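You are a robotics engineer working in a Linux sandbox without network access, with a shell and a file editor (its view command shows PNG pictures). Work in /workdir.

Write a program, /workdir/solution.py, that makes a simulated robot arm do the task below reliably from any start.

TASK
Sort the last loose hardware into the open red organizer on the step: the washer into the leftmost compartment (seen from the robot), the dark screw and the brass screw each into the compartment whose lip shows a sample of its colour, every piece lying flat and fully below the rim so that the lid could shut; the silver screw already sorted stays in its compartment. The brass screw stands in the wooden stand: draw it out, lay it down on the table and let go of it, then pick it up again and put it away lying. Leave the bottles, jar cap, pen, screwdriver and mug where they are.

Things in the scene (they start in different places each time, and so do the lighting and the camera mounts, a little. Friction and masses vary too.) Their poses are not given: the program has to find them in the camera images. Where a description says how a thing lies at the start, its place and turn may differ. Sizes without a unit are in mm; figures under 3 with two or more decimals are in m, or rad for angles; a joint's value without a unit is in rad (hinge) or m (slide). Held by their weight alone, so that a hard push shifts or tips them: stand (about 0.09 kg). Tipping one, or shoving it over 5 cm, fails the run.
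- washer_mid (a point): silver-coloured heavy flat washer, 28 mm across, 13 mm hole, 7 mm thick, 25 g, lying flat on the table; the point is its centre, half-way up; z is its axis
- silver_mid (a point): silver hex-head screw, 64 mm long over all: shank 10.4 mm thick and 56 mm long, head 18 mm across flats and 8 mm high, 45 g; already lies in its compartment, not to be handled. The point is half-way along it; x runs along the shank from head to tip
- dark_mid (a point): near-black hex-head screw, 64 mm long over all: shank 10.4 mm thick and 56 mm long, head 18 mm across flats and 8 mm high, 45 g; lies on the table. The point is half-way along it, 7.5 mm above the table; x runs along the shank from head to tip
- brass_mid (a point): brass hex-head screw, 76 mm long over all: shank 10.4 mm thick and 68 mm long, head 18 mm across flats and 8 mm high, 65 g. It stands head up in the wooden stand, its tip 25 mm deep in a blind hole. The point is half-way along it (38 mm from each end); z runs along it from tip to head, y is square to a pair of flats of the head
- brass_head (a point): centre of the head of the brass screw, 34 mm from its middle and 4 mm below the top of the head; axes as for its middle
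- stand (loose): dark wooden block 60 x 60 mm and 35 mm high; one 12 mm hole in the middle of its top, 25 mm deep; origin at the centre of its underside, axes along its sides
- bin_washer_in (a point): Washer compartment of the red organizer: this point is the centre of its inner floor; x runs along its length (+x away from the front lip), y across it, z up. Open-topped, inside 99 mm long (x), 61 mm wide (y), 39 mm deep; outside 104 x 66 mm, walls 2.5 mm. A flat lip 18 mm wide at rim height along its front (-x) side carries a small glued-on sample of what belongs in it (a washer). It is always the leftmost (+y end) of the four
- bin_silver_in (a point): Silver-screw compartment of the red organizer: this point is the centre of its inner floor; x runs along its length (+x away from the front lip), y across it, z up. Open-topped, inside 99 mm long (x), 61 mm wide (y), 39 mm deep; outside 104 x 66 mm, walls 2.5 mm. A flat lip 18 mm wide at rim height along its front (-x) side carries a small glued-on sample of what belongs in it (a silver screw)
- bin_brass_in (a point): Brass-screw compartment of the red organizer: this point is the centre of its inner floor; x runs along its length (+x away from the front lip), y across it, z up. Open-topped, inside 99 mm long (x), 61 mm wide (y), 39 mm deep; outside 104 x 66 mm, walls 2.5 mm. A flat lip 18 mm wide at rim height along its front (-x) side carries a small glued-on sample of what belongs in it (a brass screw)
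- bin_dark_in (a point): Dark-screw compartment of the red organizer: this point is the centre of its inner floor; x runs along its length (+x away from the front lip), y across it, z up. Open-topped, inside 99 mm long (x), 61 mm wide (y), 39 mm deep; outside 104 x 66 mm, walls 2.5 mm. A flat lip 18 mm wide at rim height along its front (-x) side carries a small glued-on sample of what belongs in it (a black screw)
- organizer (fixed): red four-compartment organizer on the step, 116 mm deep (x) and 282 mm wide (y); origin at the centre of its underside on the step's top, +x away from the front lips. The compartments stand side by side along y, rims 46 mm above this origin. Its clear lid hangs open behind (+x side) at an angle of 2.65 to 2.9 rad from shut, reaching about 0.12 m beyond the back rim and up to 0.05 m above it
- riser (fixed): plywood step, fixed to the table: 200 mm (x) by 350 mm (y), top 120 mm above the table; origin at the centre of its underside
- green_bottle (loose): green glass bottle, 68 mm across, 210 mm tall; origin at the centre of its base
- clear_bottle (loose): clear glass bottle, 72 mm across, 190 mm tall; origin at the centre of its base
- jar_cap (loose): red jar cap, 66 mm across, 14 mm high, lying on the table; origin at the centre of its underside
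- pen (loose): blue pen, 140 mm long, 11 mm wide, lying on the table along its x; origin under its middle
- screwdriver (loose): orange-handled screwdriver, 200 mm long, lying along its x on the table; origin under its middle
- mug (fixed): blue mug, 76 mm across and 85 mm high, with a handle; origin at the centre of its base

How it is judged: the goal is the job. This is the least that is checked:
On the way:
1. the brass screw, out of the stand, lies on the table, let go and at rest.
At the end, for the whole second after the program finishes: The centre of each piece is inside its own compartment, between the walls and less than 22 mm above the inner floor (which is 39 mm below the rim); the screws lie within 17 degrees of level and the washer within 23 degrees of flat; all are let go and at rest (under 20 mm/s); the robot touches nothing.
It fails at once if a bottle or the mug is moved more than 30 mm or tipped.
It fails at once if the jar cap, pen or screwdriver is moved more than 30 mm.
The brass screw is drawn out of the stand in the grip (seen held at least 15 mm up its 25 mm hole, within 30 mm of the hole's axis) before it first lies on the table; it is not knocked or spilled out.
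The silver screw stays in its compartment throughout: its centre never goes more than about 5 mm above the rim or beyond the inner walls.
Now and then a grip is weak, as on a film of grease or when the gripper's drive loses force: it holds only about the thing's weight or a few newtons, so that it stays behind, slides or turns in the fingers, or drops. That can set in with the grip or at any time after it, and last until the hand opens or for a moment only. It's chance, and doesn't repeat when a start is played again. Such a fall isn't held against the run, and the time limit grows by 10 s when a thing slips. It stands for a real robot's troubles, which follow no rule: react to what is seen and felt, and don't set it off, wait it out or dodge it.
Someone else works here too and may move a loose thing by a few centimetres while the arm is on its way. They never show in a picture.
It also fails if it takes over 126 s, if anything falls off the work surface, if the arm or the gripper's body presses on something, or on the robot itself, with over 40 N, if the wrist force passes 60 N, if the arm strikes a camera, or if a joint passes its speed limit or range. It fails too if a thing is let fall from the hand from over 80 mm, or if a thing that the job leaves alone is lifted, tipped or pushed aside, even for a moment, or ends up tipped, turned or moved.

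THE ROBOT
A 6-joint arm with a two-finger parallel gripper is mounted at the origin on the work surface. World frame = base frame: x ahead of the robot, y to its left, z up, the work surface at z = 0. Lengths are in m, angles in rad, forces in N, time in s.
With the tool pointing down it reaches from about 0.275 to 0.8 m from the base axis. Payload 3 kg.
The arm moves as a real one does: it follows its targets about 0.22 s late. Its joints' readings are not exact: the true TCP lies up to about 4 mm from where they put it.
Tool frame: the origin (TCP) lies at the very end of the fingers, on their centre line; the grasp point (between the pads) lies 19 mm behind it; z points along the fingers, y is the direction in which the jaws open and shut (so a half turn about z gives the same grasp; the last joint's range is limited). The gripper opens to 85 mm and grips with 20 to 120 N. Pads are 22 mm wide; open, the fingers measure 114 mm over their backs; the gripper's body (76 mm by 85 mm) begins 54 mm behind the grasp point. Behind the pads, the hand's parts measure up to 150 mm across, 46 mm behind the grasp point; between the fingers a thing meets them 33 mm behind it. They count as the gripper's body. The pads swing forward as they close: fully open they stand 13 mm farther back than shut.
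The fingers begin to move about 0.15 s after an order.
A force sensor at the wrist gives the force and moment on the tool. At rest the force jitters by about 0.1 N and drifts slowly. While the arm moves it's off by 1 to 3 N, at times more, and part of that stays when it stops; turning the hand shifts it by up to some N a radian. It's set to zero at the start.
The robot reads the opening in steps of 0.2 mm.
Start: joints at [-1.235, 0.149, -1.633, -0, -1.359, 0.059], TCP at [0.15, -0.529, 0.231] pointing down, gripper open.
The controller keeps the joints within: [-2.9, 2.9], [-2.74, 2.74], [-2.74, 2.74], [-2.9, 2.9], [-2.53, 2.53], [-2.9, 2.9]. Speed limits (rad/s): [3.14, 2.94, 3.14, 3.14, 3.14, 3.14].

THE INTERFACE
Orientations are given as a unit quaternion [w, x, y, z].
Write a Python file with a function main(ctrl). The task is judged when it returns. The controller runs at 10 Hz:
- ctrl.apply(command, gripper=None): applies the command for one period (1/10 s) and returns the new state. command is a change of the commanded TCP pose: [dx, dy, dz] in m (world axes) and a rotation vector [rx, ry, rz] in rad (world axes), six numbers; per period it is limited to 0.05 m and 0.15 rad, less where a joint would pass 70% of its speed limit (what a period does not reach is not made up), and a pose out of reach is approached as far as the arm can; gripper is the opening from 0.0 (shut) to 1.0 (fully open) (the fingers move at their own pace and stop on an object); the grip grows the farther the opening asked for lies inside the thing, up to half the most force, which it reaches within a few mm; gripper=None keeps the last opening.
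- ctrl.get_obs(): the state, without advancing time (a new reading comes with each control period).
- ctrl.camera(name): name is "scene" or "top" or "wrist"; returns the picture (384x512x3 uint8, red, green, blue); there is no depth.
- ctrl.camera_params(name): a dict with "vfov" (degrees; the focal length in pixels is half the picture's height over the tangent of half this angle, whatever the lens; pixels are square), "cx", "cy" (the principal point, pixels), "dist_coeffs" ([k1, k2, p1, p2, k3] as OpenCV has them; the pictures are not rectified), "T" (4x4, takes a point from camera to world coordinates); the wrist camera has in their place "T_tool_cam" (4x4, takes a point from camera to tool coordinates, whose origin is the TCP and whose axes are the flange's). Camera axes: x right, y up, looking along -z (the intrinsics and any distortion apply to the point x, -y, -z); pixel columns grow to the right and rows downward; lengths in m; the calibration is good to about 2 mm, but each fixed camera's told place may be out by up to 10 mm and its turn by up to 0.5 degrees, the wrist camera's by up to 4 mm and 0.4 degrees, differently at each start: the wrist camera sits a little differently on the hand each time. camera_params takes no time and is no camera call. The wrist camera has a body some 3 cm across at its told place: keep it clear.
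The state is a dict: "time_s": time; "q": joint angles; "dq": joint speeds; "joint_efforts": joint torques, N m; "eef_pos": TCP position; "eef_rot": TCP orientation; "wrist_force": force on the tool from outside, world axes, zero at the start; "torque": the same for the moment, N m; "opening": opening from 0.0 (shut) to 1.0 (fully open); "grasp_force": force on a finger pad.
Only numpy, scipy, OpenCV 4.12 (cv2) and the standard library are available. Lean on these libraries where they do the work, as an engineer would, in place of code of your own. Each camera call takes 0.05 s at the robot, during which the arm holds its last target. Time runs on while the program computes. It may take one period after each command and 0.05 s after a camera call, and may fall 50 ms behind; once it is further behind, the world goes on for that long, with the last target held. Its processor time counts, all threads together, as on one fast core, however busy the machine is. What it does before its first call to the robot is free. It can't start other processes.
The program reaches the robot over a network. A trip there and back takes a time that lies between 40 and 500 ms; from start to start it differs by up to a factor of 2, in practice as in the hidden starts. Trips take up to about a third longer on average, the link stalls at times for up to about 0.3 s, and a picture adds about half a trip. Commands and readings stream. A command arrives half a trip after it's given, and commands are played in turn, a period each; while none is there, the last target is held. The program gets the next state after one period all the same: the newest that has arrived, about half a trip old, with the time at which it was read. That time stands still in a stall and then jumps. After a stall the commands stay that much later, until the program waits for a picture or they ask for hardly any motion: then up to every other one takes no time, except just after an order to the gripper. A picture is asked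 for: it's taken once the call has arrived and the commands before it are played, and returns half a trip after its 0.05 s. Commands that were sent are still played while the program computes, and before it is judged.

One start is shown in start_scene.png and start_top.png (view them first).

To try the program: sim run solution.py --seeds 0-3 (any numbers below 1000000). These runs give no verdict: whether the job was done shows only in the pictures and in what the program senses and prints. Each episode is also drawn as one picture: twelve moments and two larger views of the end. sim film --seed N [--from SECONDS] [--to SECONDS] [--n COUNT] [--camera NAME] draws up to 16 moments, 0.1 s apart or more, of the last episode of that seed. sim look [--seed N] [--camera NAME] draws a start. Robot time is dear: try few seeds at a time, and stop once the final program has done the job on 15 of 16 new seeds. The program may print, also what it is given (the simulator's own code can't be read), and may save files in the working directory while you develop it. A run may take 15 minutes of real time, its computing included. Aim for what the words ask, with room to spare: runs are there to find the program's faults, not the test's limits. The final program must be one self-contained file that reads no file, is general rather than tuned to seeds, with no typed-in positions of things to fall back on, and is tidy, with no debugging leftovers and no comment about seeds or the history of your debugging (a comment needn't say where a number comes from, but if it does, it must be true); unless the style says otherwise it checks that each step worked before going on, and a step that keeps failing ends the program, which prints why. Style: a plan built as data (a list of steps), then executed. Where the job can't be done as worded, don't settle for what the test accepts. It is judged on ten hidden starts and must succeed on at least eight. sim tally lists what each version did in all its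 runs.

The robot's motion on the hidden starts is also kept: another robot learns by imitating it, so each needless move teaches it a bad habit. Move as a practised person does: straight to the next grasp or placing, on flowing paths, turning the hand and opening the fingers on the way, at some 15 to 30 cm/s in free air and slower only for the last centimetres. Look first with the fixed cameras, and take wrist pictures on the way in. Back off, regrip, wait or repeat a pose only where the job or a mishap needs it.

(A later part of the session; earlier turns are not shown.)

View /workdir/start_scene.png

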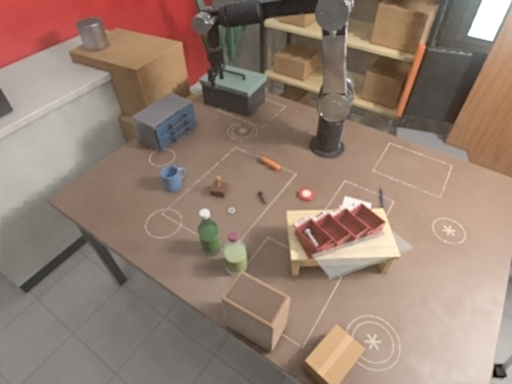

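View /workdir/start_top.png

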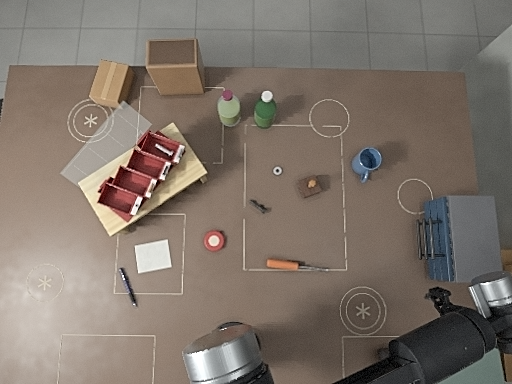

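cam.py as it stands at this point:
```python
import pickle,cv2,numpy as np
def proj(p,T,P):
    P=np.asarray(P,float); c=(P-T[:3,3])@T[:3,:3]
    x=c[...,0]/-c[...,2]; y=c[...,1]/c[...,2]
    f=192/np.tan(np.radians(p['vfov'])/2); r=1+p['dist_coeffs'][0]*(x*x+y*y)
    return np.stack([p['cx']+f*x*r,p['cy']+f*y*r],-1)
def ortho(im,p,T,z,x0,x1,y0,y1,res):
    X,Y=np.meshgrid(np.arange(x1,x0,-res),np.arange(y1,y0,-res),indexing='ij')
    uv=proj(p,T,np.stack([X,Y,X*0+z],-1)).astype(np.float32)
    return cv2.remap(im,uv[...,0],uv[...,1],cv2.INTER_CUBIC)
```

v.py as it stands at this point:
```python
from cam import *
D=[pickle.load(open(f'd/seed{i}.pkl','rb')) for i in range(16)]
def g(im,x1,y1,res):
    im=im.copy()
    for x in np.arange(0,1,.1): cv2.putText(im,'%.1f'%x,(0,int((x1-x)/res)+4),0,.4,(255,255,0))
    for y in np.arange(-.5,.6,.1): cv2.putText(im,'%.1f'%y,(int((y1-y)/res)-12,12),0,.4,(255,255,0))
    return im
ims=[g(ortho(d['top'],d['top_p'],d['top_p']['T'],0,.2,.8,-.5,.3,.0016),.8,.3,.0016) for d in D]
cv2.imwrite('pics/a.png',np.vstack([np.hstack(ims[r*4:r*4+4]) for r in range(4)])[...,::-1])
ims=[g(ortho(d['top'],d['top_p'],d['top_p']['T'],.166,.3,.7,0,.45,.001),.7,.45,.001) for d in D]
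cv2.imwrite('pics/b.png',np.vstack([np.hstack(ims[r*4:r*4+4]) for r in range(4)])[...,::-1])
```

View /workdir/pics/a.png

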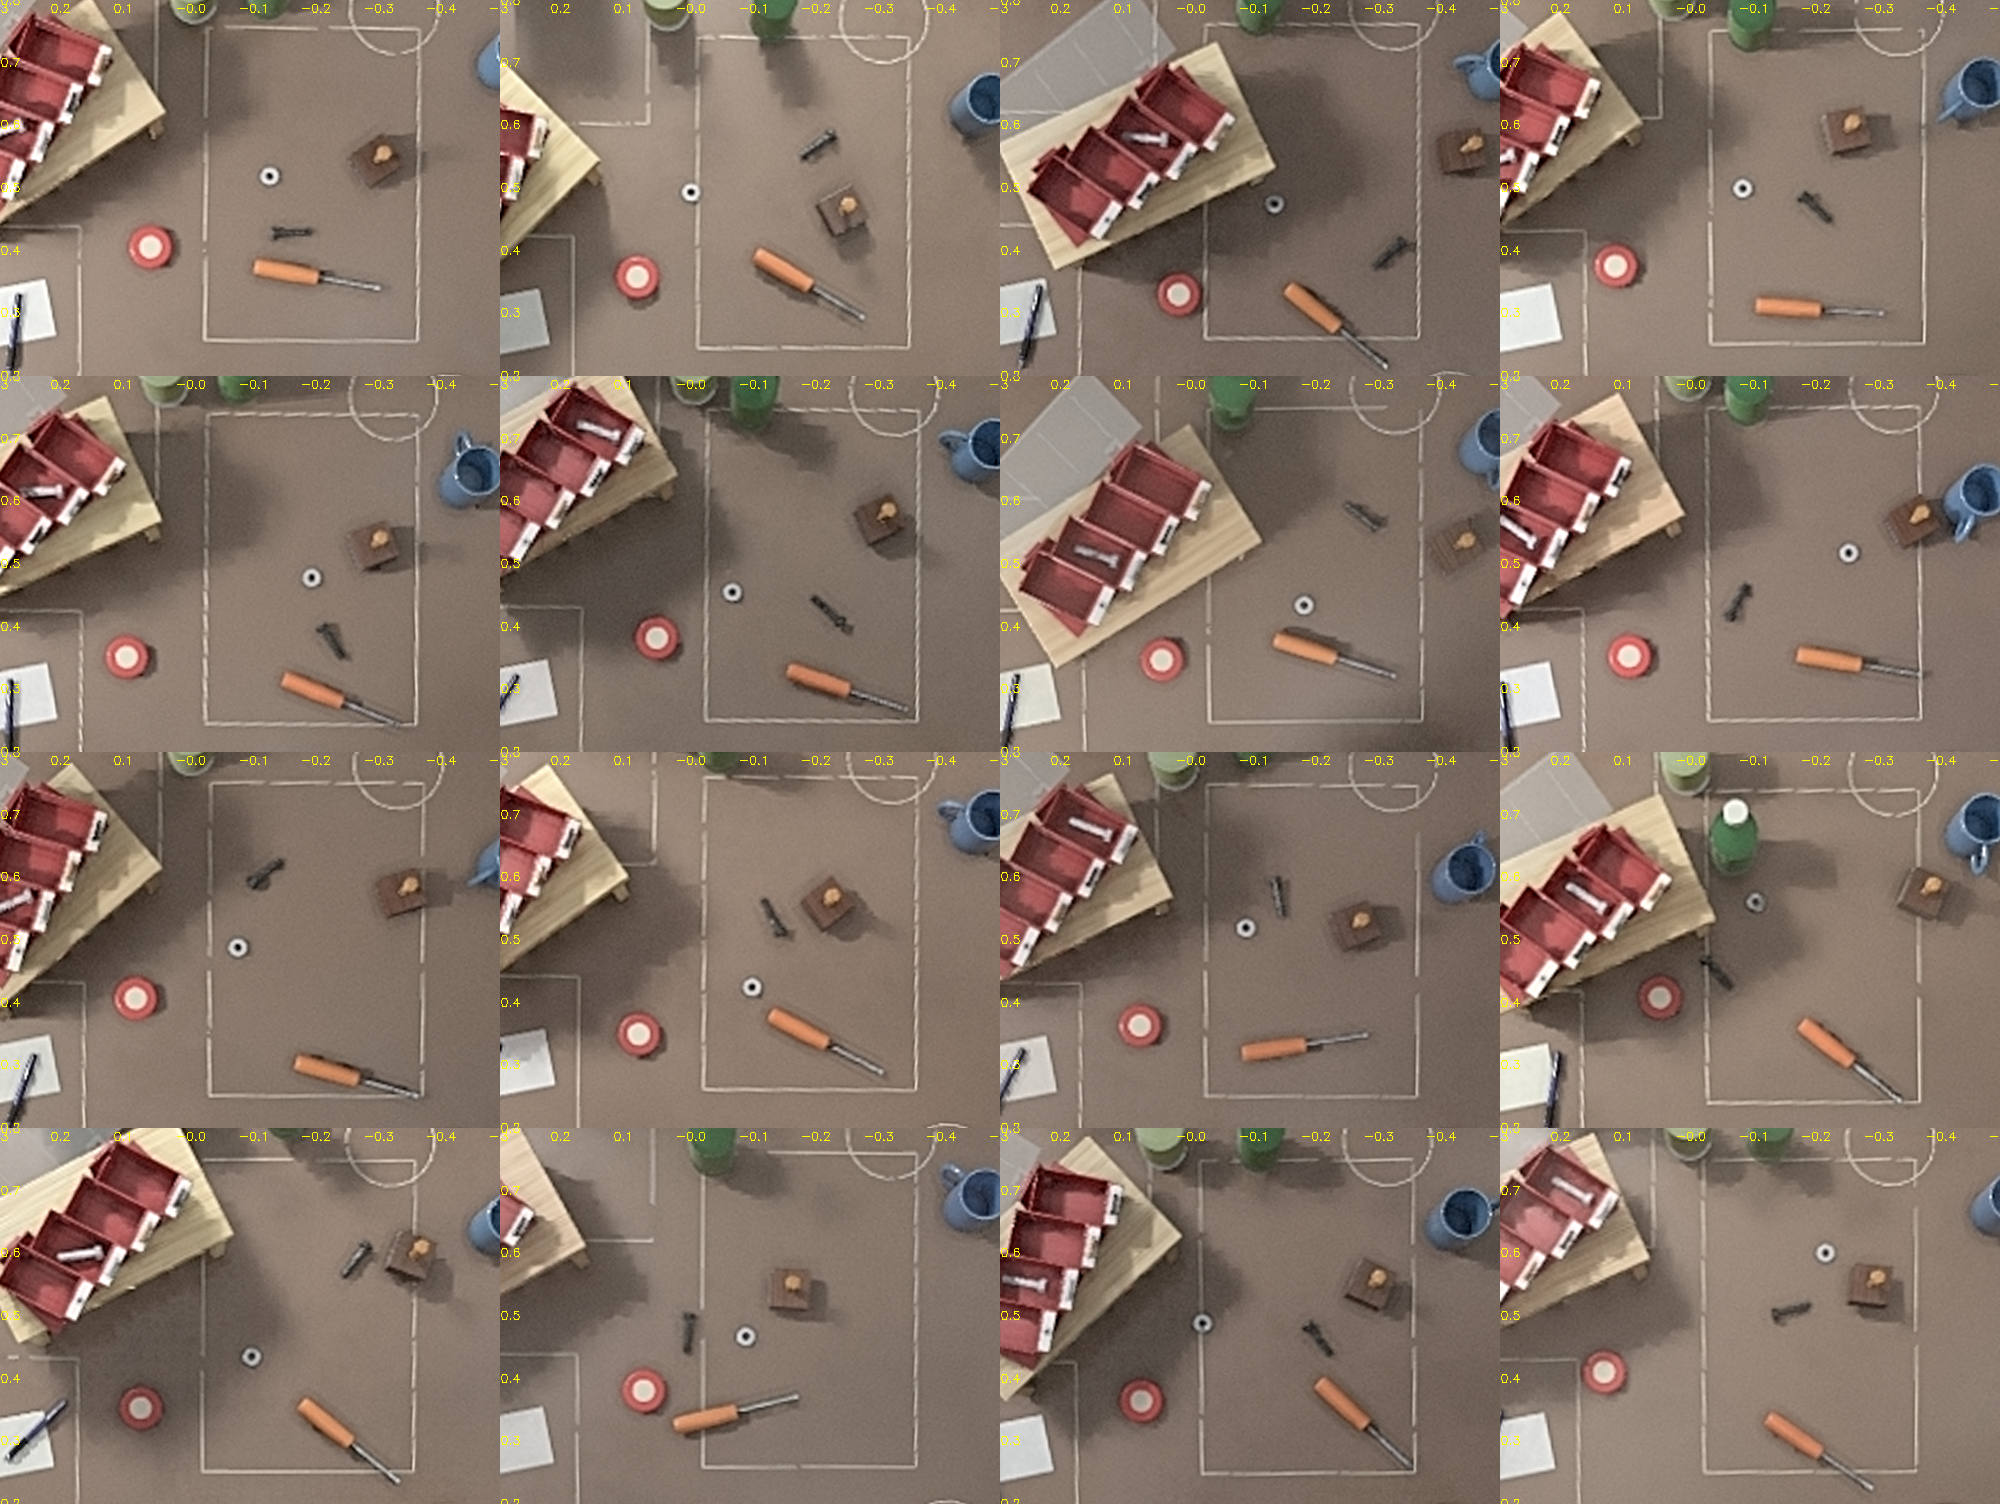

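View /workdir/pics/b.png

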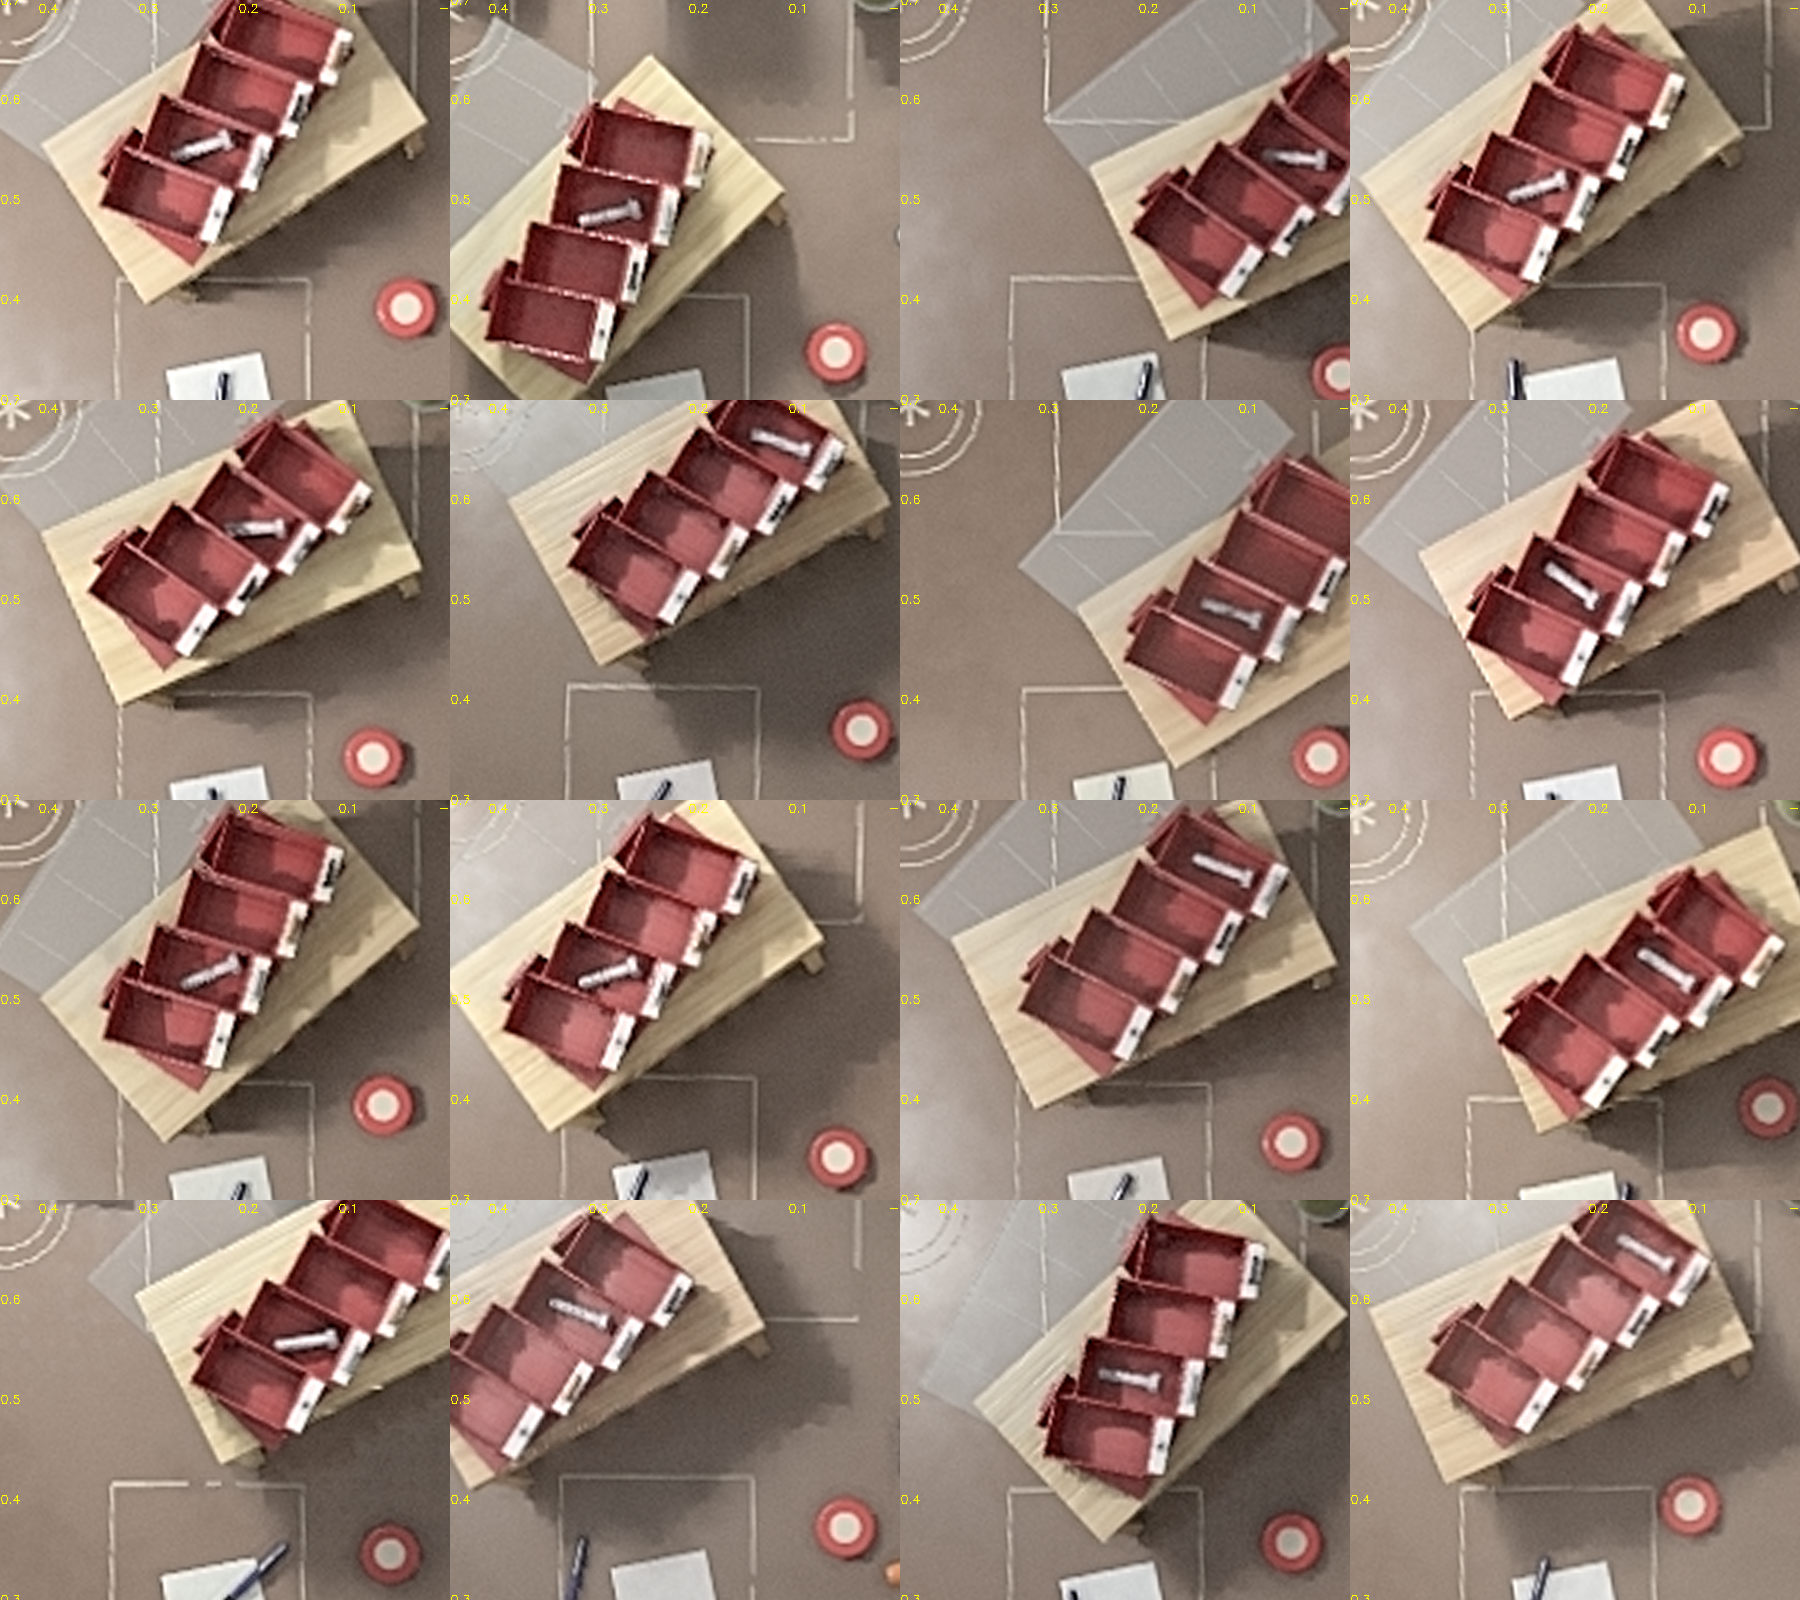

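```bash
cd /workdir; cat > ex1.py <<'E'
import numpy as np, cv2, pickle
from scipy.spatial.transform import Rotation as Ro
def down(yaw,tilt=0): return Ro.from_euler('z',yaw)*Ro.from_euler('x',np.pi)*Ro.from_euler('y',tilt)
def main(ctrl):
    o=ctrl.get_obs(); S={'p':o['eef_pos'].copy(),'R':Ro.from_quat(o['eef_rot'],scalar_first=True)}
    log=[];pics=[]
    def step(p,R,g=None):
        o=ctrl.apply(np.r_[p-S['p'],(R*S['R'].inv()).as_rotvec()],g); S['p']=p;S['R']=R
        log.append((p,R.as_quat(),g,o)); return o
    def go(p,R,g=None,v=.2):
        p=np.array(p,float);p0=S['p'];R0=S['R'];w=(R*R0.inv()).as_rotvec()
        n=int(max(np.linalg.norm(p-p0)/v,np.linalg.norm(w)/.6,.5)*10)+2
        for i in range(1,n+1):
            s=i/n;s=s*s*(3-2*s); step(p0+s*(p-p0),Ro.from_rotvec(w*s)*R0,g)
    def hold(n,g=None):
        for i in range(n): o=step(S['p'],S['R'],g)
        return o
    def pic(name,c='wrist'):
        a=ctrl.get_obs();im=ctrl.camera(c);b=ctrl.get_obs();pics.append((name,c,im,a,b,len(log)))
    pic('start')
    go([.5,-.13,.12],down(-.3));pic('moving');pic('still');
    go([.52,-.13,.07],down(-.3),.55);hold(6);pic('washer')
    go([.43,-.165,.07],down(-1.5),.4);hold(6);pic('dark')
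    go([.45,-.06,.03],down(0),0);hold(10);pic('shut')
    go([.45,-.06,.006],down(0));hold(6)
    for k in range(12):
        step(S['p']-[0,0,.001],S['R']);o=hold(6);print(S['p'][2].round(4),o['eef_pos'].round(4),o['wrist_force'].round(1))
        if o['wrist_force'][2]>20:break
    go([.48,-.15,.15],down(0),.5)
    go([.54,-.29,.15],down(-.5));hold(5);pic('stand')
    go([.54,-.25,.13],down(-1.57,.785));hold(5);pic('stand45');pic('s','scene')
    go([.50,-.2,.13],down(-1.57,-.785));hold(5);pic('m45');pic('s','scene')
    go([.48,0,.26],down(.6),.12)
    go([.55,.17,.26],down(1.2));hold(5);pic('org')
    go([.50,.27,.22],down(1.2));hold(5);pic('org2');pic('s','scene');pic('t','top')
    pickle.dump((log,pics,{c:ctrl.camera_params(c) for c in('top','scene','wrist')}),open('d/ex1.pkl','wb'))
E
sim run ex1.py --seeds 0; cat > v.py <<'E'
from cam import *
log,pics,P=pickle.load(open('d/ex1.pkl','rb'))
ims=[p[2] for p in pics]; ims+=[ims[0]*0]*(16-len(ims))
cv2.imwrite('pics/a.png',np.vstack([np.hstack(ims[r*4:r*4+4]) for r in range(4)])[...,::-1])
for p in pics: print(p[0],p[3]['time_s'],p[4]['time_s'],p[3]['eef_pos'].round(4),p[4]['eef_pos'].round(4),log[p[5]-1][0],p[4]['opening'])
for l in log[:60]: print(l[3]['time_s'],l[0].round(4),l[3]['eef_pos'].round(4),l[3]['wrist_force'].round(1),l[2],round(l[3]['opening'],3))
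E
python3 v.py
```

View /workdir/pics/a.png

```text
seed 0: ran (44.55 s)
  peaks (forces smoothed over 0.04 s; joint_speed as a share of its limit): {'wrist_N': 43.36, 'joint_speed': 0.46}
  printed:
    0.005 [ 0.4501 -0.0602  0.0058] [-0.9 -0.2  0. ]
    0.004 [ 0.4502 -0.0602  0.0049] [-0.7 -0.6  0.1]
    0.003 [ 0.4498 -0.0602  0.0036] [-1.2 -0.1 -0.2]
    0.002 [ 0.4498 -0.0602  0.0029] [-0.8 -0.2  0.3]
    0.001 [ 0.4501 -0.0602  0.0022] [-0.7 -0.4  0.2]
    -0.0 [ 0.4501 -0.0602  0.001 ] [-1.  -0.4 -0.2]
    -0.001 [ 4.503e-01 -6.020e-02  1.000e-04] [-0.6 -0.3  0.1]
    -0.002 [ 4.501e-01 -6.020e-02 -3.000e-04] [-3.9  0.2  9. ]
    -0.003 [ 0.4502 -0.0602 -0.0005] [-7.   1.9 42.4]
seed 0 drawn, picture: /workdir/pics/film_25_0.png
1 run
start 0.0 0.3917 [ 0.1503 -0.5288  0.2308] [ 0.1502 -0.5288  0.2307] [0.5  0.27 0.22] 0.9997189695550351
moving 3.2917 3.975 [ 0.4512 -0.1812  0.1361] [ 0.4988 -0.1311  0.1207] [ 0.5  -0.13  0.12] 0.9997189695550351
still 3.975 4.525 [ 0.4988 -0.1311  0.1207] [ 0.5    -0.1302  0.1205] [ 0.5  -0.13  0.12] 0.9997189695550351
washer 5.85 6.5583 [ 0.5187 -0.1302  0.0733] [ 0.5201 -0.1302  0.0706] [ 0.52 -0.13  0.07] 0.5487587822014052
dark 9.3583 9.975 [ 0.4318 -0.1637  0.0703] [ 0.4301 -0.1654  0.0706] [ 0.43  -0.165  0.07 ] 0.39934426229508196
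shut 13.7 14.2833 [ 0.4501 -0.0607  0.0307] [ 0.4501 -0.0602  0.0305] [ 0.45 -0.06  0.03] 0.0
stand 24.4833 25.2 [ 0.5311 -0.2673  0.1525] [ 0.5401 -0.2899  0.1506] [ 0.54 -0.29  0.15] 0.49985948477751757
stand45 27.9333 28.8083 [ 0.537  -0.2547  0.1305] [ 0.54   -0.2502  0.1305] [ 0.54 -0.25  0.13] 0.49985948477751757
s 28.8083 29.4417 [ 0.54   -0.2502  0.1305] [ 0.5401 -0.2502  0.1305] [ 0.54 -0.25  0.13] 0.49985948477751757
m45 32.7417 33.325 [ 0.5015 -0.201   0.1311] [ 0.5001 -0.2002  0.1306] [ 0.5  -0.2   0.13] 0.49985948477751757
s 33.325 33.8583 [ 0.5001 -0.2002  0.1306] [ 0.5001 -0.2003  0.1305] [ 0.5  -0.2   0.13] 0.49985948477751757
org 39.4 40.0583 [0.5437 0.1511 0.2606] [0.5501 0.1695 0.2606] [0.55 0.17 0.26] 0.11953161592505854
org2 41.2667 41.875 [0.5047 0.2615 0.2241] [0.5002 0.2696 0.2206] [0.5  0.27 0.22] 0.11953161592505854
s 41.875 42.4833 [0.5002 0.2696 0.2206] [0.5001 0.2698 0.2205] [0.5  0.27 0.22] 0.11953161592505854
t 42.4833 43.0 [0.5001 0.2698 0.2205] [0.5001 0.2698 0.2205] [0.5  0.27 0.22] 0.11953161592505854
0.475 [ 0.1515 -0.5274  0.2304] [ 0.1503 -0.5288  0.2308] [ 0.  -0.1 -0.1] None 1.0
0.575 [ 0.155  -0.5234  0.2293] [ 0.1503 -0.5288  0.2307] [ 0.   0.  -0.1] None 1.0
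0.675 [ 0.1607 -0.5169  0.2275] [ 0.1503 -0.5288  0.2308] [-0.   0.   0.1] None 1.0
0.8083 [ 0.1684 -0.5082  0.225 ] [ 0.1503 -0.5288  0.2308] [ 0.  -0.1  0. ] None 1.0
0.9 [ 0.1779 -0.4974  0.222 ] [ 0.1503 -0.5288  0.2308] [0.  0.  0.1] None 1.0
0.9833 [ 0.189  -0.4847  0.2185] [ 0.1503 -0.5288  0.2308] [0. 0. 0.] None 1.0
1.1167 [ 0.2016 -0.4703  0.2145] [ 0.152  -0.5258  0.2295] [-0.9  0.3 -0.1] None 1.0
1.2167 [ 0.2154 -0.4545  0.2101] [ 0.1568 -0.5204  0.2278] [ 0.5  0.1 -0.7] None 1.0
1.275 [ 0.2304 -0.4374  0.2054] [ 0.1606 -0.5164  0.2269] [-0.8 -0.2  0.1] None 1.0
1.3583 [ 0.2463 -0.4193  0.2003] [ 0.1669 -0.5096  0.2255] [-0.4  1.4 -0.8] None 1.0
1.4583 [ 0.263  -0.4002  0.195 ] [ 0.1761 -0.4996  0.223 ] [-0.3 -0.5 -0.6] None 1.0
1.6083 [ 0.2804 -0.3805  0.1896] [ 0.1928 -0.481   0.218 ] [-0.3  1.3  0.8] None 1.0
1.7167 [ 0.2981 -0.3603  0.1839] [ 0.2067 -0.4654  0.2137] [ 0.2  1.4 -0.2] None 1.0
1.8083 [ 0.3161 -0.3397  0.1782] [ 0.2195 -0.4509  0.2097] [-0.8  0.6 -0.9] None 1.0
1.8917 [ 0.3342 -0.3191  0.1725] [ 0.232  -0.4368  0.2058] [ 1.  -0.   0.3] None 1.0
1.975 [ 0.3522 -0.2986  0.1668] [ 0.245  -0.4219  0.2017] [-0.4 -1.1  0. ] None 1.0
2.1 [ 0.3699 -0.2784  0.1612] [ 0.2657 -0.3985  0.1952] [-0.8  0.   1.1] None 1.0
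2.1667 [ 0.3872 -0.2586  0.1557] [ 0.2771 -0.3856  0.1916] [-1.2 -0.1 -0.7] None 1.0
2.3167 [ 0.4039 -0.2396  0.1504] [ 0.3035 -0.3556  0.1833] [-1.1  1.6  2. ] None 1.0
2.375 [ 0.4199 -0.2214  0.1454] [ 0.3139 -0.3438  0.1801] [-1.6 -0.5  0. ] None 1.0
2.4667 [ 0.4348 -0.2043  0.1406] [ 0.3303 -0.3251  0.1749] [-0.6  0.5 -0.2] None 1.0
2.5667 [ 0.4487 -0.1885  0.1362] [ 0.3484 -0.305   0.1707] [-0.5 -0.4  0.4] None 1.0
2.7 [ 0.4613 -0.1742  0.1323] [ 0.3726 -0.2786  0.1663] [-0.7  1.  -1. ] None 1.0
2.8167 [ 0.4724 -0.1615  0.1287] [ 0.3919 -0.2555  0.1596] [-0.2  0.5 -0. ] None 1.0
2.925 [ 0.4819 -0.1507  0.1257] [ 0.4058 -0.2357  0.1521] [ 1.  -0.1 -0.2] None 1.0
2.9667 [ 0.4895 -0.1419  0.1233] [ 0.4099 -0.2292  0.1494] [-0.3  0.5  0.4] None 1.0
3.1 [ 0.4952 -0.1354  0.1215] [ 0.4263 -0.2093  0.1436] [0.2 1.1 0.6] None 1.0
3.2167 [ 0.4988 -0.1314  0.1204] [ 0.4419 -0.1919  0.139 ] [-1.1 -1.4  0.7] None 1.0
3.2917 [ 0.5  -0.13  0.12] [ 0.4512 -0.1812  0.1361] [-0.2 -0.3 -0.4] None 1.0
4.6333 [ 0.5011 -0.13    0.1172] [ 0.5001 -0.1302  0.1205] [-0.8 -0.  -0.1] 0.55 1.0
4.7 [ 0.504  -0.13    0.1101] [ 0.5001 -0.1302  0.1205] [-0.9 -0.1 -0.1] 0.55 1.0
4.8583 [ 0.5079 -0.13    0.1003] [ 0.5001 -0.1302  0.1205] [-0.9 -0.1 -0.2] 0.55 1.0
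4.975 [ 0.5121 -0.13    0.0897] [ 0.5001 -0.1302  0.1205] [-0.8 -0.2 -0.2] 0.55 1.0
5.025 [ 0.516  -0.13    0.0799] [ 0.5001 -0.1302  0.1205] [-0.8 -0.1 -0.1] 0.55 1.0
5.175 [ 0.5189 -0.13    0.0728] [ 0.5013 -0.1302  0.1185] [-1.2 -1.1 -0. ] 0.55 0.869
5.275 [ 0.52 -0.13  0.07] [ 0.5034 -0.1302  0.1137] [-0.9 -0.8  0.1] 0.55 0.706
5.3417 [ 0.52 -0.13  0.07] [ 0.5053 -0.1302  0.1087] [-0.9 -0.1  0.4] None 0.59
5.4583 [ 0.52 -0.13  0.07] [ 0.5092 -0.1302  0.098 ] [-1.4 -0.3  0.4] None 0.549
5.5667 [ 0.52 -0.13  0.07] [ 0.5127 -0.1302  0.0883] [-1.1 -0.7  0.3] None 0.549
5.6833 [ 0.52 -0.13  0.07] [ 0.5156 -0.1301  0.0807] [-0.3  0.2  0.6] None 0.549
5.7667 [ 0.52 -0.13  0.07] [ 0.5175 -0.1302  0.0764] [-0.3 -0.5 -0. ] None 0.549
5.85 [ 0.52 -0.13  0.07] [ 0.5187 -0.1302  0.0733] [-0.5 -0.2 -0.3] None 0.549
6.6417 [ 0.5195 -0.1302  0.07  ] [ 0.5201 -0.1302  0.0705] [-0.6 -0.1  0. ] 0.4 0.549
6.7667 [ 0.5179 -0.1308  0.07  ] [ 0.5201 -0.1302  0.0705] [-0.7 -0.1 -0. ] 0.4 0.549
6.8583 [ 0.5154 -0.1318  0.07  ] [ 0.5201 -0.1302  0.0705] [-0.9 -0.  -0.1] 0.4 0.549
6.95 [ 0.5122 -0.1331  0.07  ] [ 0.5201 -0.1302  0.0705] [-0.8  0.   0. ] 0.4 0.549
7.05 [ 0.5082 -0.1346  0.07  ] [ 0.5201 -0.1302  0.0705] [-0.7 -0.2  0. ] 0.4 0.549
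7.1583 [ 0.5036 -0.1364  0.07  ] [ 0.5201 -0.1302  0.0705] [-0.6  0.3  0.4] 0.4 0.454
7.2417 [ 0.4985 -0.1384  0.07  ] [ 0.5201 -0.1302  0.0705] [-0.5  0.2 -0.3] 0.4 0.399
7.3167 [ 0.493  -0.1405  0.07  ] [ 0.5202 -0.1302  0.0705] [-0.6 -0.  -0. ] 0.4 0.399
7.4583 [ 0.4871 -0.1428  0.07  ] [ 0.5181 -0.1298  0.0694] [-0.7  0.6 -0. ] 0.4 0.399
7.5583 [ 0.4811 -0.1451  0.07  ] [ 0.5146 -0.1296  0.0691] [-0.3  0.6 -0.4] 0.4 0.399
7.65 [ 0.475  -0.1475  0.07  ] [ 0.5114 -0.1308  0.0693] [-1.1 -0.4 -0.3] 0.4 0.399
7.7583 [ 0.4689 -0.1499  0.07  ] [ 0.5068 -0.1326  0.0694] [-0.8  0.4  0.6] 0.4 0.399
7.8667 [ 0.4629 -0.1522  0.07  ] [ 0.5015 -0.1347  0.0694] [-0.1  0.2  0.5] 0.4 0.399
7.9583 [ 0.457  -0.1545  0.07  ] [ 0.4966 -0.1366  0.0694] [-0.6  0.4 -0.2] 0.4 0.399
8.0333 [ 0.4515 -0.1566  0.07  ] [ 0.4924 -0.1383  0.0694] [-0.4 -0.4 -0.6] 0.4 0.399
8.1 [ 0.4464 -0.1586  0.07  ] [ 0.4885 -0.1398  0.0694] [-0.3  0.2  0.5] 0.4 0.399
8.2417 [ 0.4418 -0.1604  0.07  ] [ 0.4801 -0.1431  0.0695] [-0.1  0.2  0.4] 0.4 0.399
8.3667 [ 0.4378 -0.1619  0.07  ] [ 0.4726 -0.1461  0.0695] [-0.8 -1.1 -0.3] 0.4 0.399
```

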